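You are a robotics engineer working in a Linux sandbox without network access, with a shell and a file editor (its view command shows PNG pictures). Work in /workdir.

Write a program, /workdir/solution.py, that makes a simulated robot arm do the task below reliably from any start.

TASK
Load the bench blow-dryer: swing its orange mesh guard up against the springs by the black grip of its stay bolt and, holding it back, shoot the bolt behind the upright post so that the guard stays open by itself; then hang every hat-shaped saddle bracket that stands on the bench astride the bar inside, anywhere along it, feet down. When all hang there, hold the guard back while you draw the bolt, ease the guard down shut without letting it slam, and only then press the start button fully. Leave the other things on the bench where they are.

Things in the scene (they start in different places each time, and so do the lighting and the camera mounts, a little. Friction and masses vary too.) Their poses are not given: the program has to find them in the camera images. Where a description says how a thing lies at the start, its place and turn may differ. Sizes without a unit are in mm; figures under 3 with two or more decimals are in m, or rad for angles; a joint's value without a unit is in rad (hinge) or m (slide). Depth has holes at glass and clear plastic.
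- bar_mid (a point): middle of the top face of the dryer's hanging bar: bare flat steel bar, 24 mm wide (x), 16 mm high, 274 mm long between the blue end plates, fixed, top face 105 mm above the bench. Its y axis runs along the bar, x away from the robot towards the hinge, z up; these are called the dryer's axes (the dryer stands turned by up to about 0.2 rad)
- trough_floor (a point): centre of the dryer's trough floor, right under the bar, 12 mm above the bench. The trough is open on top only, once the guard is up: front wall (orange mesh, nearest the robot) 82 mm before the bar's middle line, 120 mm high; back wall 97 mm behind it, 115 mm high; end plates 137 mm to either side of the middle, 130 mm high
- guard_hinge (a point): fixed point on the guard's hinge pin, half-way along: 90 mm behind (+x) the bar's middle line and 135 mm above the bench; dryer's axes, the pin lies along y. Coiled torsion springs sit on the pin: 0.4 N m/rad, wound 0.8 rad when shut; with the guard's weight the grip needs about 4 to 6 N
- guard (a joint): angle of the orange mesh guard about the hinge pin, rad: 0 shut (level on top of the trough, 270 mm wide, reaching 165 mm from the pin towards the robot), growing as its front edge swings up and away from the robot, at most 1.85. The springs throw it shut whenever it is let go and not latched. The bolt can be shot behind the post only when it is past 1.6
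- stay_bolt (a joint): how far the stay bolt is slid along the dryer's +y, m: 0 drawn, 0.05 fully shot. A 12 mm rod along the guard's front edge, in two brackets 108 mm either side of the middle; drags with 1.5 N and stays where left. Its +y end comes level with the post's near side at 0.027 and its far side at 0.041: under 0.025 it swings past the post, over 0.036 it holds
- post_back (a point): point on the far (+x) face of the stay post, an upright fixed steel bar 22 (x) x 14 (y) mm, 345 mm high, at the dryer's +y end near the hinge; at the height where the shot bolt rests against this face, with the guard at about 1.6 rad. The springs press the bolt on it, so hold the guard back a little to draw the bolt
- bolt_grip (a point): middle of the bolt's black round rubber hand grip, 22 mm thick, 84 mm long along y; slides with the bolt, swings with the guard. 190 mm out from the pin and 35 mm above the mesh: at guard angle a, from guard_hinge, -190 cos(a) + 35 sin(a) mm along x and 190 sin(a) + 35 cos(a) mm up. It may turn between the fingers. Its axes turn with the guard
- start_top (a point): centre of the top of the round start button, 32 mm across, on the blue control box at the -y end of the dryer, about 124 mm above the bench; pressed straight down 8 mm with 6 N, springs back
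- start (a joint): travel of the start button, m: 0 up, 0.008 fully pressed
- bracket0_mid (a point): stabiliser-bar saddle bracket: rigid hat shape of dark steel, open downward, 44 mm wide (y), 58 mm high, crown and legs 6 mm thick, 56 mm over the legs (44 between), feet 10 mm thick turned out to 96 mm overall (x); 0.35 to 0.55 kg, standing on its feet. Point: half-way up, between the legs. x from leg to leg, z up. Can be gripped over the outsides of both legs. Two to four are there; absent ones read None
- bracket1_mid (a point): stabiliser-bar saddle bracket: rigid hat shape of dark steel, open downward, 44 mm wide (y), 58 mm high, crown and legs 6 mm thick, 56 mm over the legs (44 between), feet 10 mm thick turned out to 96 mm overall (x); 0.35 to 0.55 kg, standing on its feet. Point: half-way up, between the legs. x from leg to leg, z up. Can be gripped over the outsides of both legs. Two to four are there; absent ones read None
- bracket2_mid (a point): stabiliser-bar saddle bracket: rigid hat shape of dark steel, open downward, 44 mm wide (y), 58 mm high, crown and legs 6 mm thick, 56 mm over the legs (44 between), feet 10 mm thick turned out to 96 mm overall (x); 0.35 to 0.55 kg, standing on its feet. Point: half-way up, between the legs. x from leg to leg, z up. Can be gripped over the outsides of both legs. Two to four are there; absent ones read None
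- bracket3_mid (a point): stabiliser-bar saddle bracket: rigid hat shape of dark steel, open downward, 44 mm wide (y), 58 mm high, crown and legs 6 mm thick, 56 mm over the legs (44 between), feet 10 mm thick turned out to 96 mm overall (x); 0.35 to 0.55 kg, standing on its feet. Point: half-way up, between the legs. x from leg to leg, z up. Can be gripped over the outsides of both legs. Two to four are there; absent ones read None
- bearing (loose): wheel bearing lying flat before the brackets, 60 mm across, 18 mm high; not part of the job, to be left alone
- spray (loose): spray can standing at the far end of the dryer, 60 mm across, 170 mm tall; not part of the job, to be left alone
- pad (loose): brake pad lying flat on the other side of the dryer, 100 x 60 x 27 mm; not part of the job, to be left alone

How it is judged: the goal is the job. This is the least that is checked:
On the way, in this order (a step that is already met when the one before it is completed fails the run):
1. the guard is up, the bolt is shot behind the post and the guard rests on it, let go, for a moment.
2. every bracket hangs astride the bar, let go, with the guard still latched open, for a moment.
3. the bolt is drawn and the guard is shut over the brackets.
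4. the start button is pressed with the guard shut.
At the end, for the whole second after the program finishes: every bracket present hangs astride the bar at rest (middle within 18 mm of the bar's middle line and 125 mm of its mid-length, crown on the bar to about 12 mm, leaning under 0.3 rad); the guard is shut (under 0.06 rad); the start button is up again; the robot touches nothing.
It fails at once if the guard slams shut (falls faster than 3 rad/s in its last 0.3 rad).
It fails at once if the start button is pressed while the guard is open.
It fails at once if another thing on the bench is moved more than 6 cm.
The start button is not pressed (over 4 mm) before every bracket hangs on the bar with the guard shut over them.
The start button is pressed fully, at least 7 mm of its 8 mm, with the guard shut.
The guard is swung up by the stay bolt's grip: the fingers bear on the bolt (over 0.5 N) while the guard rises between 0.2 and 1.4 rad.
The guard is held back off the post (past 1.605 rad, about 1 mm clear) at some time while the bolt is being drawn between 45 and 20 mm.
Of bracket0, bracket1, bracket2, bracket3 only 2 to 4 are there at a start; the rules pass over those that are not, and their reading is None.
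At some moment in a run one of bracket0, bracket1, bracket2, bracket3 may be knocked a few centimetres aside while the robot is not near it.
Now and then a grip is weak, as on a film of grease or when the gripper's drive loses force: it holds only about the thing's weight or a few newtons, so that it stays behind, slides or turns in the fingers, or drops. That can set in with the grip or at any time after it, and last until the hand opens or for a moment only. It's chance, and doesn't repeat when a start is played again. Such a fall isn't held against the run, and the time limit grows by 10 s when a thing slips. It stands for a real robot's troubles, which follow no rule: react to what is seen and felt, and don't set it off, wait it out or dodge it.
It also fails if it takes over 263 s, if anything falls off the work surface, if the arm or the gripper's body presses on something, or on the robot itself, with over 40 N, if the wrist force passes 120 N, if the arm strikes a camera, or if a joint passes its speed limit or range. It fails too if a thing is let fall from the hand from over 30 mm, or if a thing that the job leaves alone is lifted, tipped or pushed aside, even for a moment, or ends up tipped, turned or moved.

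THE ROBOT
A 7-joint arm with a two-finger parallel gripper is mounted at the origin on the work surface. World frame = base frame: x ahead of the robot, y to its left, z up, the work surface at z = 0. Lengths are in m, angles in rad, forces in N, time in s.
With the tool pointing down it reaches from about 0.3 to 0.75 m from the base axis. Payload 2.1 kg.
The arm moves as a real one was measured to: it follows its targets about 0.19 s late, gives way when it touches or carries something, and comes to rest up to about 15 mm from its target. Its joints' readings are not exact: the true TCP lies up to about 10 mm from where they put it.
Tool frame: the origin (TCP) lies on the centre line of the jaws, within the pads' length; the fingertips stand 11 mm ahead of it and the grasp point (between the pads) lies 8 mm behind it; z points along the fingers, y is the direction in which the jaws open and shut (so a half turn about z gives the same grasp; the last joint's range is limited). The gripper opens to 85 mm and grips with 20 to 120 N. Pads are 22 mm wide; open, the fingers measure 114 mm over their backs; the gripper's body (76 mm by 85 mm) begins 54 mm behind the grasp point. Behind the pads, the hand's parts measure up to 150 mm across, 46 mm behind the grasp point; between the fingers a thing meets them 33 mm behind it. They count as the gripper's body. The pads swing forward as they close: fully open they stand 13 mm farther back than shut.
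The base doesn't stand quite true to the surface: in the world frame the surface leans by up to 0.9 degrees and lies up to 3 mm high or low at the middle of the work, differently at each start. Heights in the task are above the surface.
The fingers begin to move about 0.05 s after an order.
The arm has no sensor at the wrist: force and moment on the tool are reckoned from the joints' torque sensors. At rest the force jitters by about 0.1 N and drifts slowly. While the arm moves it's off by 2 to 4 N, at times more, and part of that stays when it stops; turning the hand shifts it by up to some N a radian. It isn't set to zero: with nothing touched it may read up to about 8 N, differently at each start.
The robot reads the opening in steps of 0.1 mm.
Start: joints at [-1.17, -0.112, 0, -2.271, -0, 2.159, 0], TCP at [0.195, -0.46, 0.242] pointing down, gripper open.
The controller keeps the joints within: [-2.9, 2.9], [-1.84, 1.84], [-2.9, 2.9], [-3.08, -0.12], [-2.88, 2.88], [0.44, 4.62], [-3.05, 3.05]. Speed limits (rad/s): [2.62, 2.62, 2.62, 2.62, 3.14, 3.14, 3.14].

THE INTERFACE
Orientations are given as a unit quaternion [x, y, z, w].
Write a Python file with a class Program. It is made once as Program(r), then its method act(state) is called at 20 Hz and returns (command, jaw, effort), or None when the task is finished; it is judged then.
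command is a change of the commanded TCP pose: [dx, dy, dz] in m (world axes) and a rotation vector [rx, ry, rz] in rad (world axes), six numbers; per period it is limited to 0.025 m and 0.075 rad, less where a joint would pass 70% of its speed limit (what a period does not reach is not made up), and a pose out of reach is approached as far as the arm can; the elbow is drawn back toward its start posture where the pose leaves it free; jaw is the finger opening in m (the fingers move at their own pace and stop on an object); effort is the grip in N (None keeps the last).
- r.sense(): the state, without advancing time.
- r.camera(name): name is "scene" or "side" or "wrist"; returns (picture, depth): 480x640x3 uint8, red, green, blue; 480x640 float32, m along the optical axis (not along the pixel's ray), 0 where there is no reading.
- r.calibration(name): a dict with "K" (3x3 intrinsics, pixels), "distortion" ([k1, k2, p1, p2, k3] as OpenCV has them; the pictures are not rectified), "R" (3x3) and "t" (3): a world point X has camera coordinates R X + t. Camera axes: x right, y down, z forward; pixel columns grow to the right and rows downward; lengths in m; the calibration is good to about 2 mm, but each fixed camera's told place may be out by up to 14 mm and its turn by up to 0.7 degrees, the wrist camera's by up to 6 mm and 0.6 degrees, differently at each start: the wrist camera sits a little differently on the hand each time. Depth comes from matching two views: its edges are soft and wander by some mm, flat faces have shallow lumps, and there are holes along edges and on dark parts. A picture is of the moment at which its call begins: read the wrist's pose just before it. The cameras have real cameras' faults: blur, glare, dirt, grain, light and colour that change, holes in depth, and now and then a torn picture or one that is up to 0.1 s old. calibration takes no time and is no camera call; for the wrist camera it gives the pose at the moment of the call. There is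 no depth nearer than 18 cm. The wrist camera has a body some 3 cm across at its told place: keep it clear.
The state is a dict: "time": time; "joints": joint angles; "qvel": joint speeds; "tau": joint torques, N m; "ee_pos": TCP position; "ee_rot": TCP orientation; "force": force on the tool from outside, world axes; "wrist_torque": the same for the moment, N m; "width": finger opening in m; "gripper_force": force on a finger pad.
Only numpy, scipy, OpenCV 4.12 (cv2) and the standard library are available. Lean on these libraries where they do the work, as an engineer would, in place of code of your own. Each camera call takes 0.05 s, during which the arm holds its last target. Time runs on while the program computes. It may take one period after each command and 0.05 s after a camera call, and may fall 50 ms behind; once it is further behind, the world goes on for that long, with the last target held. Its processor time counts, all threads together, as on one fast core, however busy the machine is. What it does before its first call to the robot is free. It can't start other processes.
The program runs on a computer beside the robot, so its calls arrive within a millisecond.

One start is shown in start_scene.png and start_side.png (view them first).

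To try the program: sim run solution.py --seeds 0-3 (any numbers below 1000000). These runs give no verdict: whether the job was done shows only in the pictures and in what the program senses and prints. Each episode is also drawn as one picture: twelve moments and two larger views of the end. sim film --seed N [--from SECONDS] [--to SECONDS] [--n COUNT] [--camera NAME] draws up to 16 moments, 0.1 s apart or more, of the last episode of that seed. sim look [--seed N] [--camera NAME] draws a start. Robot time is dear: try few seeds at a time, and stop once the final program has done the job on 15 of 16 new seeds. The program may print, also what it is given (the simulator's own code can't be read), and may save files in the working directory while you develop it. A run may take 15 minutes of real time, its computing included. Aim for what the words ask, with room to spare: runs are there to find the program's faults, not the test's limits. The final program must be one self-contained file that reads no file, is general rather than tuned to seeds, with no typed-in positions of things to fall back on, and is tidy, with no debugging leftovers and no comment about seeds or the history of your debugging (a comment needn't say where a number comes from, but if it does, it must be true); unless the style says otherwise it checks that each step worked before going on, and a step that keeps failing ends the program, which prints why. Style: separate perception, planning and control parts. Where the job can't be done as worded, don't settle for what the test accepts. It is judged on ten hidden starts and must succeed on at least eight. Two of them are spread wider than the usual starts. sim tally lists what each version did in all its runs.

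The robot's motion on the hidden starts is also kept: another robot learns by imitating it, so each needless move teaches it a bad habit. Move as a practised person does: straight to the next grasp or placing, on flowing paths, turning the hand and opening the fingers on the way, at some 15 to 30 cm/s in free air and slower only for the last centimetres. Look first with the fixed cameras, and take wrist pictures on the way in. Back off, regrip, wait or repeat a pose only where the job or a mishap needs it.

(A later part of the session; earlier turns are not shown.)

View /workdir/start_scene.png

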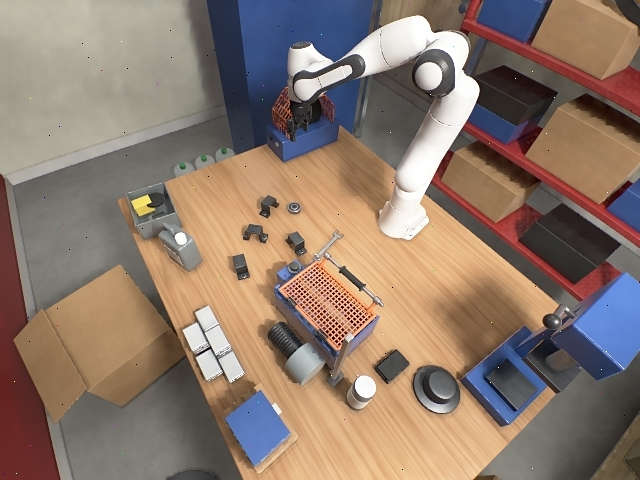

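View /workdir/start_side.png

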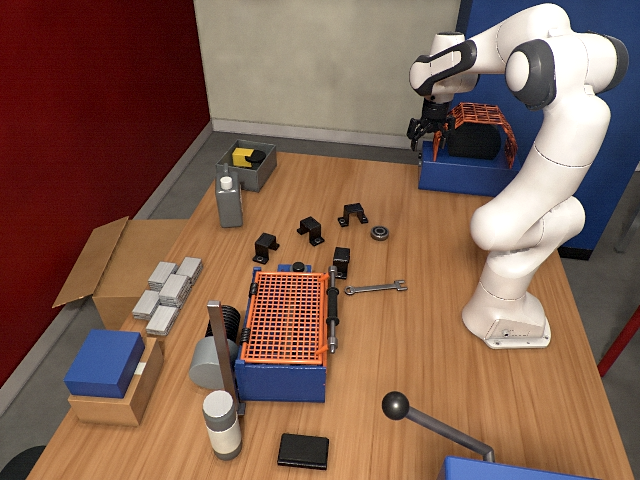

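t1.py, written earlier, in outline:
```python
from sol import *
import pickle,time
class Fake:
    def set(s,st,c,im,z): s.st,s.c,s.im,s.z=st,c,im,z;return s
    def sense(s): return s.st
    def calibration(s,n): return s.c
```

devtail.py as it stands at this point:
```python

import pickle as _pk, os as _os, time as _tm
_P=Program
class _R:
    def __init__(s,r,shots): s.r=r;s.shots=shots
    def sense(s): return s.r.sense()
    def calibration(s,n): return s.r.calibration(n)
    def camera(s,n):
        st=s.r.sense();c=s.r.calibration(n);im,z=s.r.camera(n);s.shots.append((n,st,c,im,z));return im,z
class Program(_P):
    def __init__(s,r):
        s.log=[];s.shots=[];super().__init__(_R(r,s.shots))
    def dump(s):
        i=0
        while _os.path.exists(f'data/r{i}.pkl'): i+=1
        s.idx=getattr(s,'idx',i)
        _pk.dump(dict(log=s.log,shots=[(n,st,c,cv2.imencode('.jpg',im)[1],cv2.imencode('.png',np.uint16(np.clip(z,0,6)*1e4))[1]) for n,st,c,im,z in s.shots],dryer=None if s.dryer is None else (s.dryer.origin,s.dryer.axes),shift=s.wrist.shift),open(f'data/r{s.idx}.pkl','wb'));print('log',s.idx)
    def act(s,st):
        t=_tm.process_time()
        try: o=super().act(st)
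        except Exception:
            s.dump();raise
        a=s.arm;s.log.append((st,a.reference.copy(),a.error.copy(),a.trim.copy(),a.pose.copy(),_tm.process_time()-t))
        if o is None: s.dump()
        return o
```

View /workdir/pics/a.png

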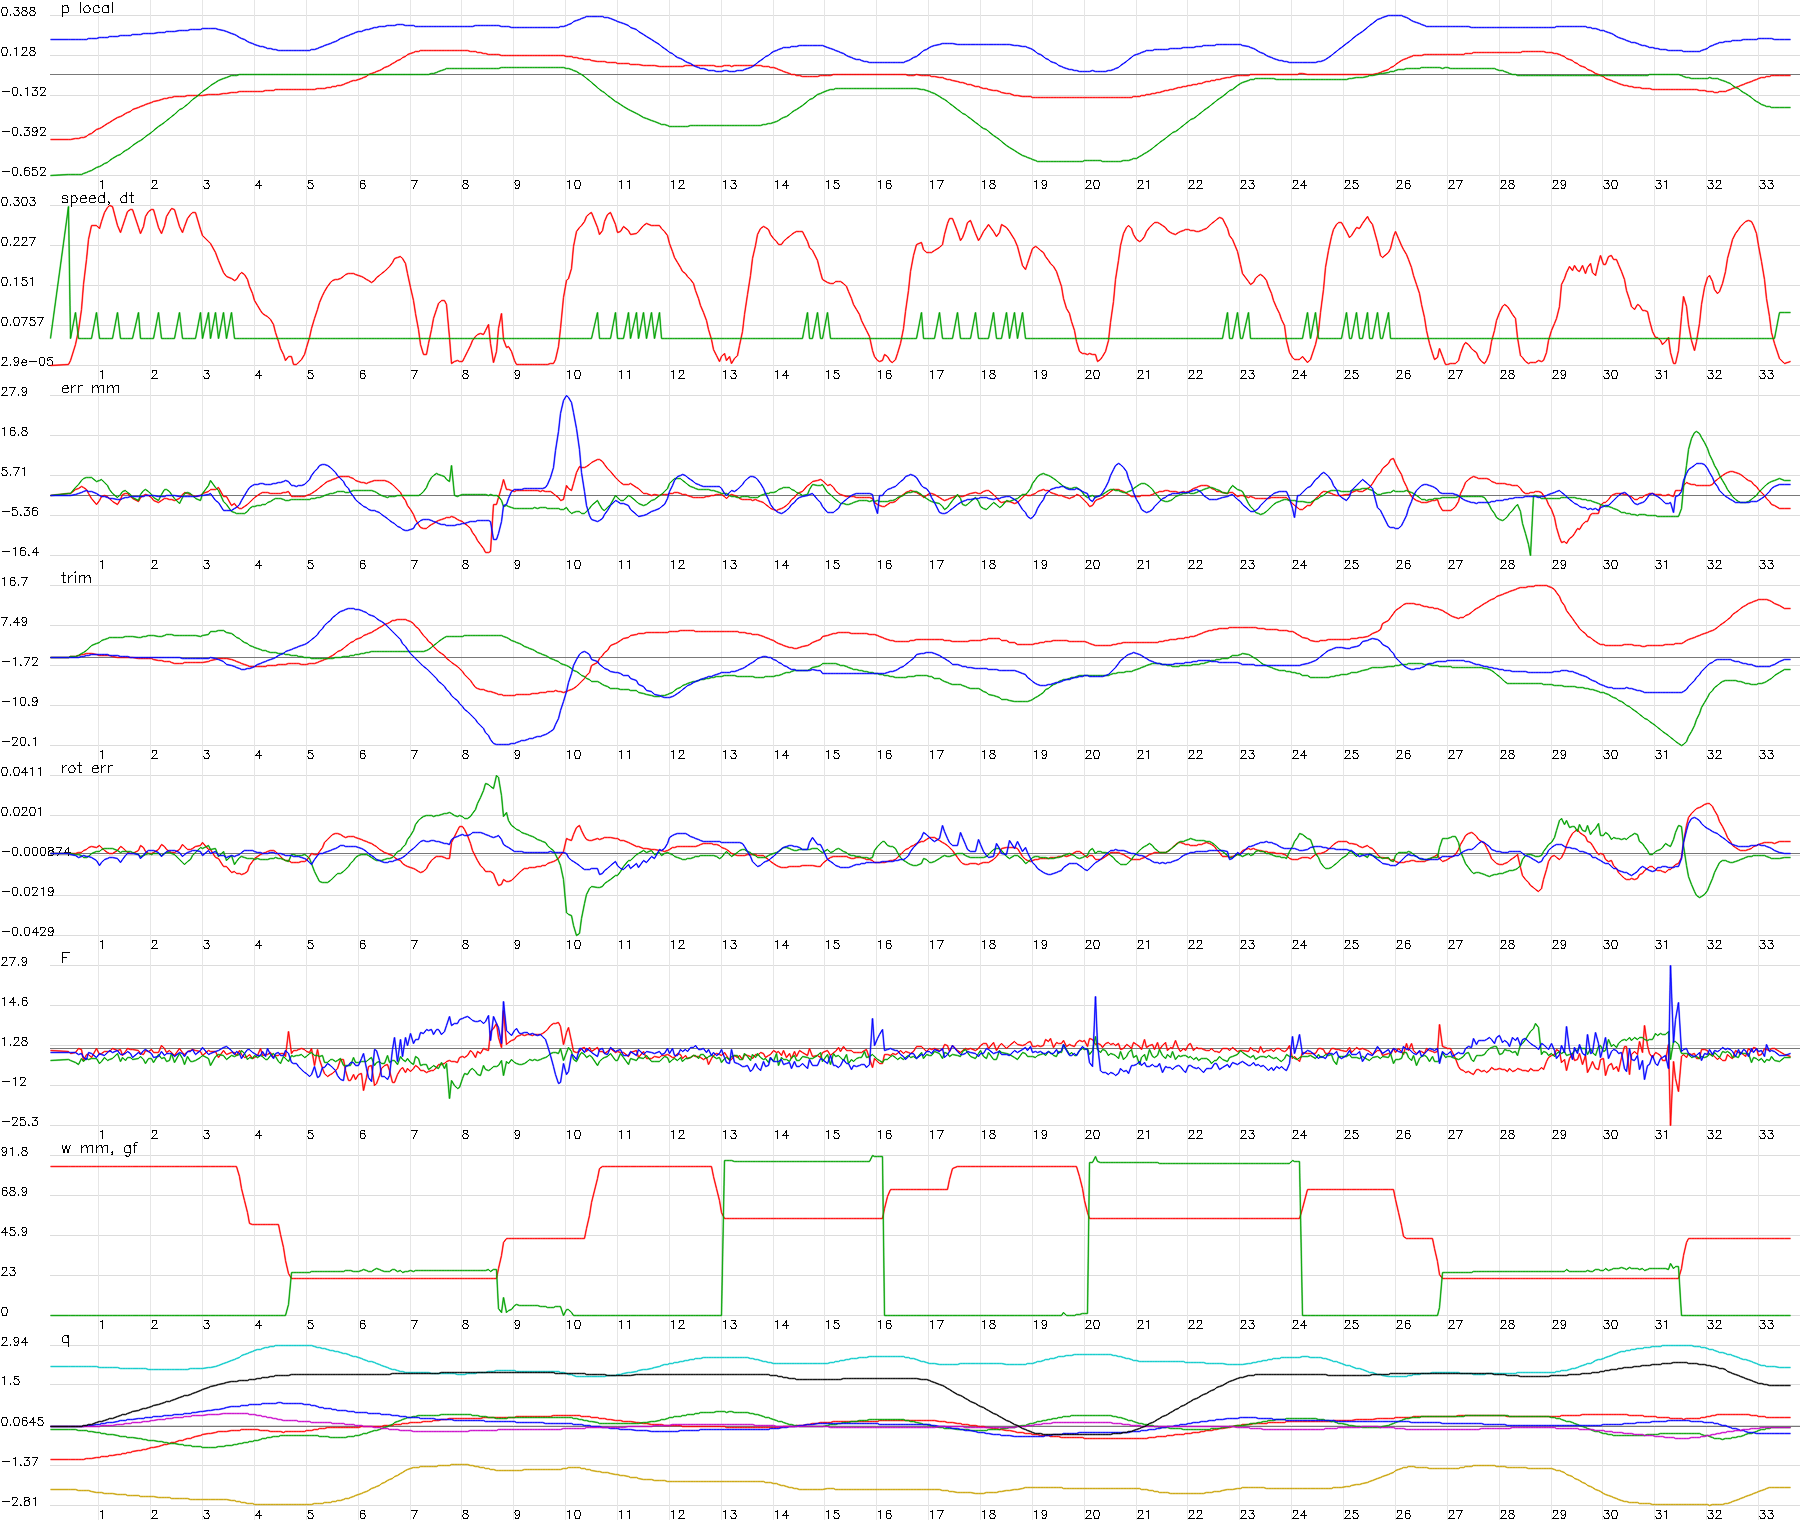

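```bash
cd /workdir; cat > rl.py <<'E'
from t1 import *
import sys
def load(i):
    d=pickle.load(open(f'data/r{i}.pkl','rb'));D=Frame(*d['dryer']);F=Fake();cams={};out=[];plane=np.zeros(3)
    for n,st,c,im,z in d['shots']:
        F.set(st,c,cv2.imdecode(im,1),np.float32(cv2.imdecode(z,-1))/1e4)
        if n not in cams: cams[n]=Camera(F,n,2 if n=='wrist' else 1);cams[n].shift=d['shift']*(n=='wrist')
        v=cams[n].take();v.st=st;v.t=st['time'];v.n=n
        if v.find_bench(plane*(n=='wrist'),D) and n=='wrist':plane=v.plane
        out.append(v)
    return d,D,out
def sheet(V,fn='pics/b.png',cols=3):
    ims=[]
    for v in V:
        h=np.full(v.valid.shape,-1.);h[v.valid]=v.height;hh=cv2.applyColorMap(np.uint8(np.clip((h+.01)/.2*255,0,255)),cv2.COLORMAP_TURBO);hh[h==-1]=0
        im=np.hstack([cv2.resize(v.picture[...,::-1],(320,240),interpolation=cv2.INTER_AREA),cv2.resize(hh,(320,240))]);cv2.putText(im,'%.2f'%v.t,(5,20),0,.6,(0,255,0),2);ims.append(im)
    while len(ims)%cols: ims.append(ims[0]*0)
    cv2.imwrite(fn,np.vstack([np.hstack(ims[i:i+cols]) for i in range(0,len(ims),cols)]))
if __name__=='__main__':
    d,D,V=load(sys.argv[1]);V=[v for v in V if v.n=='wrist' and float(sys.argv[2])<=v.t<=float(sys.argv[3])]
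    f=lambda x:None if x is None else np.r_[D.local(x.origin)*1e3,x.yaw*100].round(0)
    for v in V:
        b=find_button(v,D);o=bar_offset(v,D,[])
        print('%.2f'%v.t,(D.local(v.st['ee_pos'])*1e3).round(0),'bolt',f(dryer_from_bolt(v,D)),'btn',None if b is None else (D.local(b)*1e3).round(0),'bar',None if o is None else (o*1e3).round(1),[f(x) for x in find_brackets(v,D)],np.round(hung_brackets(v,D),3))
    sheet(V[::max(1,-(-len(V)//15))])
E
python3 rl.py 1 0 40; python3 rl.py 1 14 19.5 >/dev/null; sim film --seed 1 --from 4.7 --to 9.2 --n 6 --camera wrist
```

View /workdir/pics/b.png

```text
0.06 [-419. -652.  230.] bolt None btn None bar None [] []
0.31 [-419. -652.  230.] bolt None btn None bar None [] []
0.46 [-419. -652.  230.] bolt None btn None bar None [] []
0.86 [-380. -624.  234.] bolt None btn None bar None [] []
1.26 [-299. -547.  247.] bolt None btn None bar None [array([-154., -553.,   -7.,  111.])] []
1.66 [-229. -461.  259.] bolt None btn None bar None [] []
2.06 [-176. -364.  271.] bolt None btn None bar None [array([  60., -317.,   -3.,  -43.])] []
2.46 [-145. -258.  283.] bolt None btn None bar None [array([  54., -323.,   -1.,  -44.])] []
2.86 [-134. -148.  294.] bolt None btn None bar None [] []
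3.01 [-133. -108.  298.] bolt [-2. -2. -0. 18.] btn None bar [-3.2  0.   2.1] [] []
3.16 [-132.  -72.  299.] bolt [-2. -1.  1. 18.] btn None bar None [] []
3.31 [-128.  -39.  294.] bolt [-2.  1.  1. 18.] btn None bar None [] []
3.46 [-120.  -17.  280.] bolt [ 1.  6. -3. 18.] btn None bar [-0.2  0.   0.4] [] []
10.51 [ 93. -54. 379.] bolt None btn None bar [ 2.3  0.  -1.6] [] []
10.86 [  80. -146.  364.] bolt None btn None bar [ 1.7  0.  -3. ] [] []
11.11 [  73. -205.  334.] bolt None btn None bar [ 1.2  0.  -4. ] [] []
11.26 [  67. -235.  309.] bolt None btn None bar None [] []
11.41 [  64. -259.  281.] bolt None btn None bar [  0.6   0.  -11.6] [array([  54., -337.,  -11.,  -49.])] []
11.56 [  61. -283.  250.] bolt None btn None bar [ 0.   0.  -5.3] [array([  57., -330.,   -4.,  -45.])] []
11.71 [  57. -305.  216.] bolt None btn None bar None [array([  56., -329.,   -4.,  -46.])] []
14.56 [ -10. -200.  189.] bolt None btn None bar [-9.2  0.  -1.5] [] []
14.76 [ -12. -153.  192.] bolt None btn None bar [-2.1  0.  -2.4] [] []
14.96 [  -7. -114.  188.] bolt None btn None bar [-1.1  0.  -2. ] [] []
16.76 [ -2. -93. 120.] bolt None btn None bar None [] []
17.11 [ -12. -122.  189.] bolt None btn None bar None [] [-0.09]
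17.46 [ -37. -202.  199.] bolt None btn None bar None [] [-0.098]
17.81 [ -67. -287.  196.] bolt None btn None bar None [] []
18.16 [ -96. -372.  195.] bolt None btn [ -30. -196.  107.] bar None [] []
18.41 [-113. -433.  194.] bolt None btn None bar None [array([-145., -549.,   -4.,  111.])] []
18.56 [-125. -472.  193.] bolt None btn None bar None [array([-148., -560.,   -5.,  113.])] []
18.71 [-136. -506.  191.] bolt None btn None bar None [array([-149., -560.,   -6.,  110.])] []
22.66 [ -25. -144.  195.] bolt None btn None bar None [] [-0.09]
22.86 [-14. -93. 196.] bolt None btn None bar [-1.2  0.  -1.2] [] []
23.06 [ -5. -52. 190.] bolt None btn None bar [ 0.6  0.  -3.5] [] []
24.96 [  1. -31. 176.] bolt None btn None bar None [] [-0.026]
25.16 [  0. -26. 226.] bolt None btn None bar [-0.7  0.   9.4] [] [-0.026]
25.36 [ -0. -17. 278.] bolt None btn None bar [3.  0.  1.5] [] [-0.028]
25.56 [  2.  -5. 332.] bolt None btn None bar None [] []
25.76 [ 17.   9. 374.] bolt None btn None bar [7.4 0.  6.8] [] [-0.08  -0.026]
33.31 [  -5. -214.  231.] bolt None btn None bar None [] []
33.41 [  -4. -216.  231.] bolt None btn None bar None [] []
33.51 [  -3. -216.  231.] bolt None btn None bar None [] []
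33.61 [  -3. -216.  231.] bolt None btn None bar None [] []
picture: /workdir/pics/part_1_1.png
```

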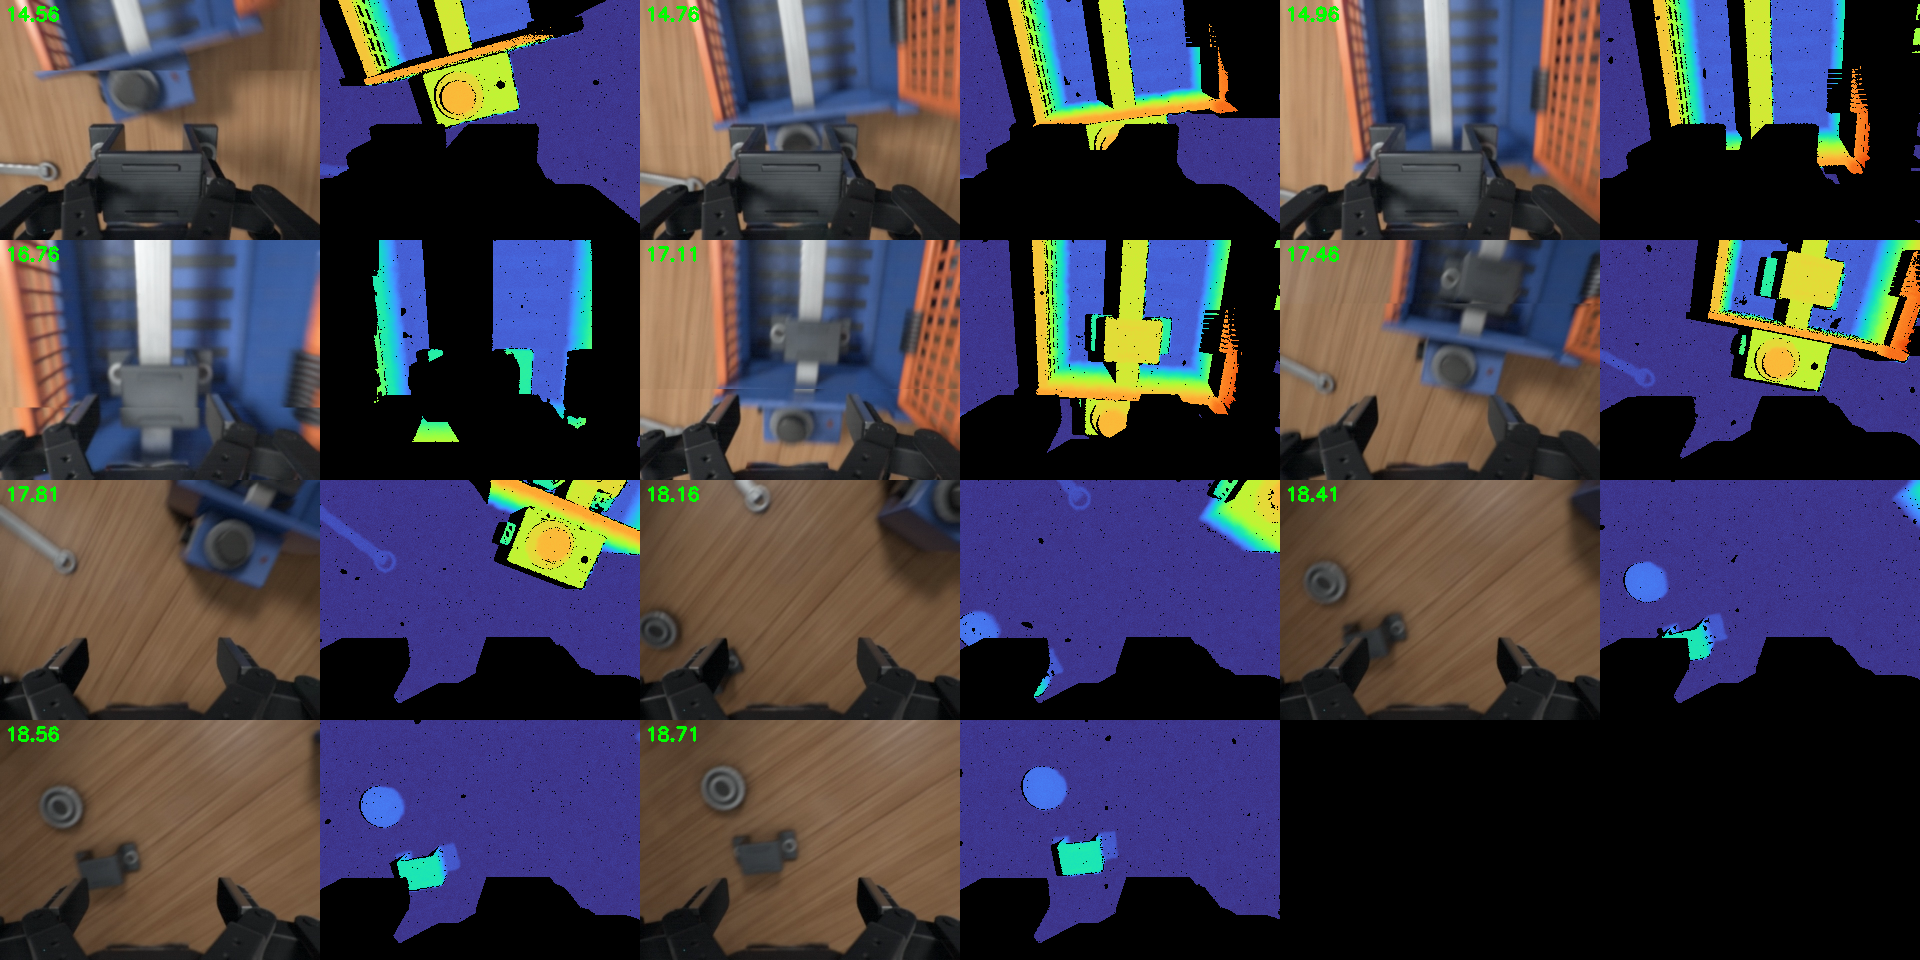

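```bash
cd /workdir; sim film --seed 1 --from 19.2 --to 20.2 --n 6 --camera wrist; sim film --seed 1 --from 4.8 --to 9.3 --n 4 --camera side; ls -t pics | head -3; python3 -c "
import cv2,numpy as np,glob
I=[cv2.imread(f'pics/part_{i}_1.png') for i in (1,2)];print([i.shape for i in I]);cv2.imwrite('pics/a.png',np.vstack(I))"
```

View /workdir/pics/a.png

```text
picture: /workdir/pics/part_2_1.png
picture: /workdir/pics/part_3_1.png
part_3_1.png
part_2_1.png
part_1_1.png
[(600, 1200, 3), (600, 1200, 3)]
```

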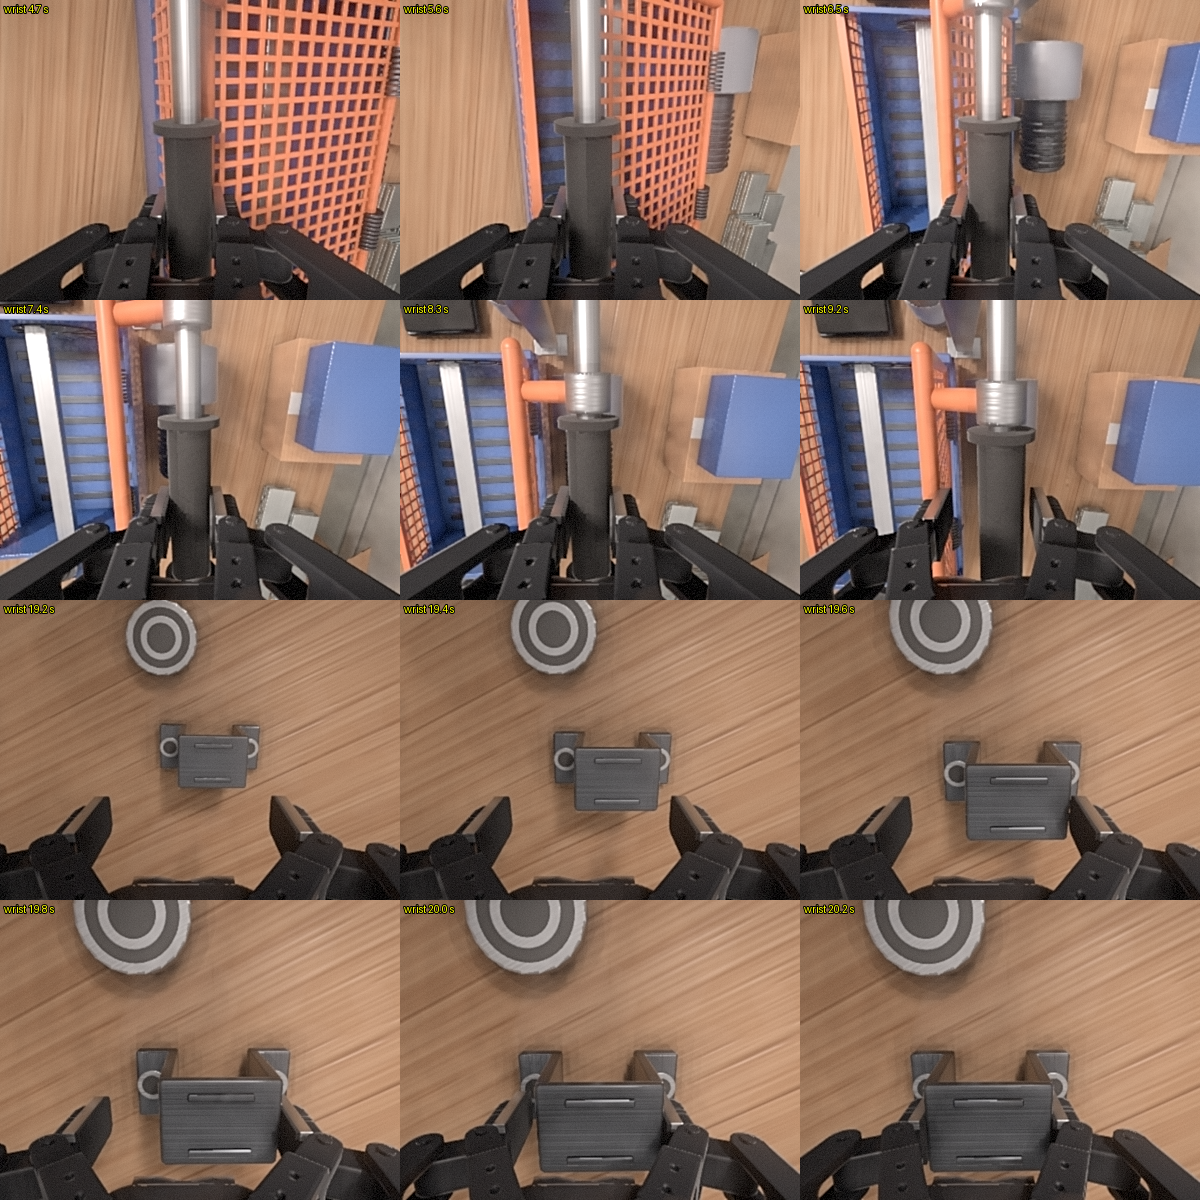

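```bash
cd /workdir; cat sol.py > probe4.py; cat >> probe4.py <<'E'

class Program(Program):
    def job(s):
        s.survey();arm=s.arm;b=min(s.brackets,key=lambda m:m.frame.origin[1]).frame.origin
        P=lambda dx,dy,z=.21:np.r_[b[0]+dx,b[1]+dy-.06,z,0,0,0]
        arm.move([(P(0,0),FAST,0)]);yield from s.arrive(.002)
        for g in[P(0,-.14),P(0,.08),P(0,0),P(0,-.14),P(0,0),P(.12,0),P(-.08,0),P(0,0),P(0,0,.3),P(0,0,.14)]:
            arm.move([(g,FAST,0)]);t=s.now+arm.time_left+.6
            while s.now<t:
                st=s.robot.sense();v=s.wrist.take();v.find_bench(s.plane,s.dryer);s.plane=v.plane
                B=[f for f in find_brackets(v,s.dryer) if np.linalg.norm(f.origin-b)<.07]
                vel=point_jacobian(link_frames(st['joints'][None]),TOOL_LENGTH-.13)[1][0]@st['qvel']
                if B: print('%.2f'%st['time'],np.int32(vel[:3]*1e3),np.round((B[0].origin-b)*1e3,1),np.round(v.plane[:2]*1e3))
                yield
E
sim run probe4.py --seeds 1 | awk '{printf "%-62s%s", $0, (NR%2?"":"\n")}'
```

```text
seed 1: ran (17.91 s, 0.11 s of it while the program computed)  peaks (forces smoothed over 0.04 s; joint_speed as a share of its limit): {'wrist_N': 1.53, 'joint_speed': 0.34}
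  printed:                                                          0.1 s  found the dryer and 2 brackets                   
    1.71 [ 60  21 -15] [ 8.7 -8.1  3.4] [-10. -25.]               1.81 [20  7 -5] [  2.5 -10.4   4.9] [-10. -26.]           
    1.91 [  0 -16   3] [  3.2 -11.2   4.8] [-10. -26.]            2.01 [ -6 -64   8] [  2.2 -14.    5.3] [ -9. -27.]        
    2.11 [  -6 -130   12] [  2.1 -10.4   4.6] [-11. -26.]         2.21 [   1 -194   13] [  2.2 -10.9   4.3] [-11. -26.]     
    2.31 [   1 -239   10] [  1.6 -11.1   3.8] [-12. -27.]         2.41 [  -2 -256    4] [  2.1 -10.6   3.2] [-12. -27.]     
    3.91 [  0 265   7] [2.8 0.3 3.4] [-12. -27.]                  4.01 [ -5 268   0] [1.9 8.3 3.9] [-11. -26.]              
    4.11 [ -7 265  -4] [  2.4 -10.7   4.7] [-11. -26.]            4.21 [ -6 260  -7] [2.4 9.3 4.3] [ -9. -25.]              
    4.31 [  0 258 -12] [2.8 9.5 4.6] [ -8. -24.]                  4.41 [  8 248 -16] [ 3.4 -8.2  6. ] [ -8. -25.]           
    4.51 [  4 173  -8] [ 4.3 -8.5  6.5] [ -8. -25.]               4.61 [-10  73   2] [ 3.3 -4.4  6.6] [ -9. -25.]           
    4.71 [ 0 -3  8] [ 4.2 -8.2  6.7] [ -7. -25.]                  4.81 [ -9 -18   3] [ 3.8 -8.7  6.7] [ -7. -24.]           
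    4.91 [ -8 -33   7] [ 3.2 -9.9  7.1] [ -6. -25.]               5.01 [ -3 -35   4] [ 4.1 -8.5  6.6] [ -7. -24.]           
    5.11 [  1 -30   1] [ 3.9 -8.3  6.5] [ -8. -24.]               5.21 [  8 -39   0] [ 3.9 -8.1  6.6] [ -8. -25.]           
    5.31 [ 10 -82   0] [ 3.8 -8.3  6.4] [ -8. -24.]               5.41 [   9 -139    1] [ 3.8 -8.1  6.1] [ -8. -25.]        
    5.51 [   7 -196    4] [ 2.9 -8.8  5.9] [ -9. -25.]            5.61 [   0 -202    0] [ 2.8 -9.4  5.5] [ -9. -25.]        
    5.71 [  -4 -155   -6] [ 2.8 -9.3  5.3] [-10. -25.]            5.81 [ -2 -88  -8] [  2.  -17.9   4.5] [-10. -25.]        
    5.91 [  3 -39  -5] [  2.4 -10.2   4.9] [-10. -26.]            6.01 [ 0 -2 -2] [  2.4 -10.3   4.9] [-10. -26.]           
    6.11 [0 0 0] [  2.1 -10.7   4.9] [-10. -26.]                  6.21 [0 0 0] [  2.  -10.4   4.8] [-10. -26.]              
    6.31 [0 0 0] [  2.1 -10.6   4.9] [-10. -26.]                  6.41 [0 0 0] [  2.1 -10.3   4.8] [-10. -26.]              
    6.51 [-1 -3  2] [  2.  -10.8   5. ] [-10. -26.]               6.61 [ -5 -44  10] [  1.9 -10.3   4.7] [-10. -26.]        
    6.71 [   0 -116   17] [  1.3 -16.4   6. ] [-12. -25.]         6.81 [   3 -193   17] [  1.7 -10.7   4.3] [-11. -26.]     
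    6.91 [   1 -244   10] [  1.6 -20.9   4.6] [-12. -26.]         7.01 [  -3 -263    2] [  0.7 -30.5   4. ] [-13. -27.]     
    8.51 [  2 270   4] [  1.8 -11.2   3.6] [-12. -26.]            8.61 [ -1 259  -6] [  2.  -11.    4.2] [-11. -26.]        
    8.71 [ -7 197 -10] [  1.8 -10.9   4.5] [-11. -26.]            8.81 [-14 105  -7] [  2.1 -10.3   5. ] [-10. -26.]        
    8.91 [-19  34  -5] [ 1.9 -9.8  5. ] [-10. -26.]               9.01 [-1  2 -2] [  1.7 -10.    5. ] [-10. -25.]           
    9.11 [-1  0  0] [  2.2 -10.1   5.2] [-10. -25.]               9.21 [-1 -6  3] [  2.3 -10.1   5.1] [-10. -25.]           
    9.31 [  0 -12   4] [  2.2 -10.1   5.1] [-10. -26.]            9.41 [  2 -13   3] [  2.5 -10.9   5.2] [-10. -26.]        
    9.51 [ 23 -16   2] [  3.1 -11.2   5. ] [ -9. -26.]            9.61 [ 58 -26  -1] [  4.8 -11.1   5. ] [ -9. -26.]        
    9.71 [126 -22   3] [  9.6 -11.7   5. ] [-10. -24.]            9.81 [200 -11   6] [ 14.8 -10.6   5.3] [-10. -24.]        
    9.91 [244  -2   6] [  3.2 -10.    5. ] [ -9. -26.]            10.01 [249   5   3] [ 13.8 -10.    5.3] [ -9. -26.]       
    10.11 [204  10  -6] [  4.3 -10.    4.9] [ -8. -26.]           10.21 [130   8 -16] [16.8 -9.2  3.8] [ -8. -27.]          
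    10.31 [ 62   1 -15] [ 5.  -9.8  5. ] [ -8. -27.]              10.41 [19 -6 -8] [  6.7 -10.6   4.5] [ -7. -27.]          
    10.51 [1 3 4] [  5.  -10.1   5. ] [ -8. -27.]                 10.61 [1 0 0] [ 5.3 -9.9  5. ] [ -8. -27.]                
    10.71 [-1  0  1] [  4.8 -10.    4.9] [ -8. -27.]              10.81 [-5 -1  1] [  5.  -10.1   5. ] [ -8. -26.]          
    10.91 [-29   2   5] [ 5.  -9.7  5. ] [ -8. -27.]              11.01 [-74   1   6] [  5.  -10.1   5. ] [ -8. -27.]       
    11.11 [-141   -8   11] [  4.6 -10.3   5. ] [ -8. -27.]        11.21 [-204  -13   13] [ -9.4 -11.4   6.1] [-10. -28.]    
    11.31 [-245  -11   13] [ 3.6 -9.8  5. ] [ -9. -26.]           11.41 [-264   -3    5] [ -7.1 -10.4   5.3] [ -9. -26.]    
    11.51 [-269    1    0] [  2.2 -10.4   4.9] [-10. -26.]        11.61 [-267    5   -5] [-17.1 -10.2   4.6] [ -9. -26.]    
    11.71 [-266    1  -14] [ 1.5 -9.8  4.7] [-11. -25.]           11.81 [-254   -6  -19] [  1.6 -10.    4.6] [-11. -25.]    
    11.91 [-177   -1  -12] [-14.3 -10.4   3.4] [-11. -25.]        12.01 [-80  14  -2] [  0.7 -10.4   4.4] [-12. -25.]       
    12.11 [-10  18   5] [-0.  -9.4  4.6] [-12. -25.]              12.21 [8 6 1] [  0.5 -10.2   4.5] [-12. -25.]             
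    12.31 [17  4  4] [ 1.5 -9.7  4.6] [-12. -25.]                 12.41 [23  0  4] [  1.  -10.1   4.5] [-12. -25.]          
    12.51 [24 -4  2] [ 0.9 -9.8  4.5] [-12. -25.]                 12.61 [42 -5  0] [  0.5 -10.    4.5] [-12. -25.]          
    12.71 [88 -4  0] [  6.4 -11.1   4.6] [-11. -26.]              12.81 [150   0   3] [  9.7 -10.4   4.7] [-12. -25.]       
    12.91 [203   0   4] [ 9.4 -9.9  4.8] [-12. -25.]              13.01 [204   4   0] [10.5 -9.6  5. ] [-11. -24.]          
    13.11 [152   3  -7] [  1.9 -10.    4.9] [-10. -25.]           13.21 [ 87  -1 -10] [10.6 -9.5  4.2] [-10. -24.]          
    13.31 [37 -6 -7] [  6.2 -10.6   4.3] [-10. -25.]              13.41 [ 3 -4 -2] [  2.9 -10.8   4.7] [-10. -25.]          
    13.51 [ 0 -1  0] [  2.4 -10.6   4.9] [-10. -26.]              13.61 [1 0 0] [  2.2 -10.4   5. ] [-10. -26.]             
    13.71 [0 0 0] [  2.3 -10.3   4.9] [-10. -25.]                 13.81 [0 1 0] [  2.1 -10.3   4.9] [-10. -26.]             
    13.91 [-8  5 12] [ 1.7 -9.7  5.5] [-11. -24.]                 14.01 [-10   3  62] [  2.2 -10.4   5.1] [-10. -26.]       
    14.11 [ -7  -1 136] [  1.1 -10.   13. ] [-12. -25.]           14.21 [ -7  -2 209] [  1.4 -10.7  13.2] [-11. -26.]       
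    14.31 [ -9   1 230] [  1.  -11.4  21.7] [-11. -27.]           14.41 [ -9   3 188] [  1.  -12.2  13.4] [-11. -27.]       
    14.51 [ -5   2 113] [  1.5 -12.4   5.1] [-11. -27.]           14.61 [ 0 -2 44] [  1.1 -13.1   5.1] [-11. -27.]          
    14.71 [ 0 -3  0] [  1.9 -13.6   6.3] [-10. -27.]              14.81 [ 0  0 -1] [  1.4 -13.3   5.1] [-11. -27.]          
    14.91 [0 0 0] [  1.1 -13.1   5.1] [-11. -27.]                 15.01 [ 0 -1 -5] [  1.2 -13.    5.2] [-11. -27.]          
    15.11 [ 1  0 -7] [  1.  -13.1   4.8] [-12. -26.]              15.21 [  0  -1 -27] [  1.4 -12.9   5.2] [-11. -27.]       
    15.31 [  1  -2 -78] [  1.4 -13.2   2.4] [-11. -27.]           15.41 [   4   -3 -144] [  1.1 -12.6   5.1] [-11. -27.]    
    15.51 [   3   -3 -215] [  1.7 -11.8   4.9] [-11. -26.]        15.61 [   0    0 -264] [  2.5 -12.2 -13.1] [-10. -26.]    
    15.71 [  -2    2 -273] [  2.3 -10.5   4.9] [-10. -26.]        15.81 [  -2    3 -264] [  2.4 -10.2   5. ] [-10. -25.]    
    15.91 [  -5    1 -235] [ 2.8 -9.5 -5.1] [ -8. -25.]           16.01 [  -4    0 -169] [ 3.4 -8.6  4.8] [ -9. -25.]       
    16.11 [  0   0 -89] [ 3.  -8.4  4.8] [ -9. -25.]              16.21 [  0  -1 -26] [ 2.9 -8.4  1.2] [-10. -23.]          
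    16.31 [1 0 2] [ 3.  -8.   4.6] [ -9. -24.]                    16.41 [1 0 4] [ 3.1 -8.2  4.6] [ -9. -24.]                
    16.51 [ 1 -1 10] [ 3.1 -8.1  4.7] [ -9. -24.]             seed 1 drawn, picture: /workdir/pics/film_17_1.png            
1 run
```

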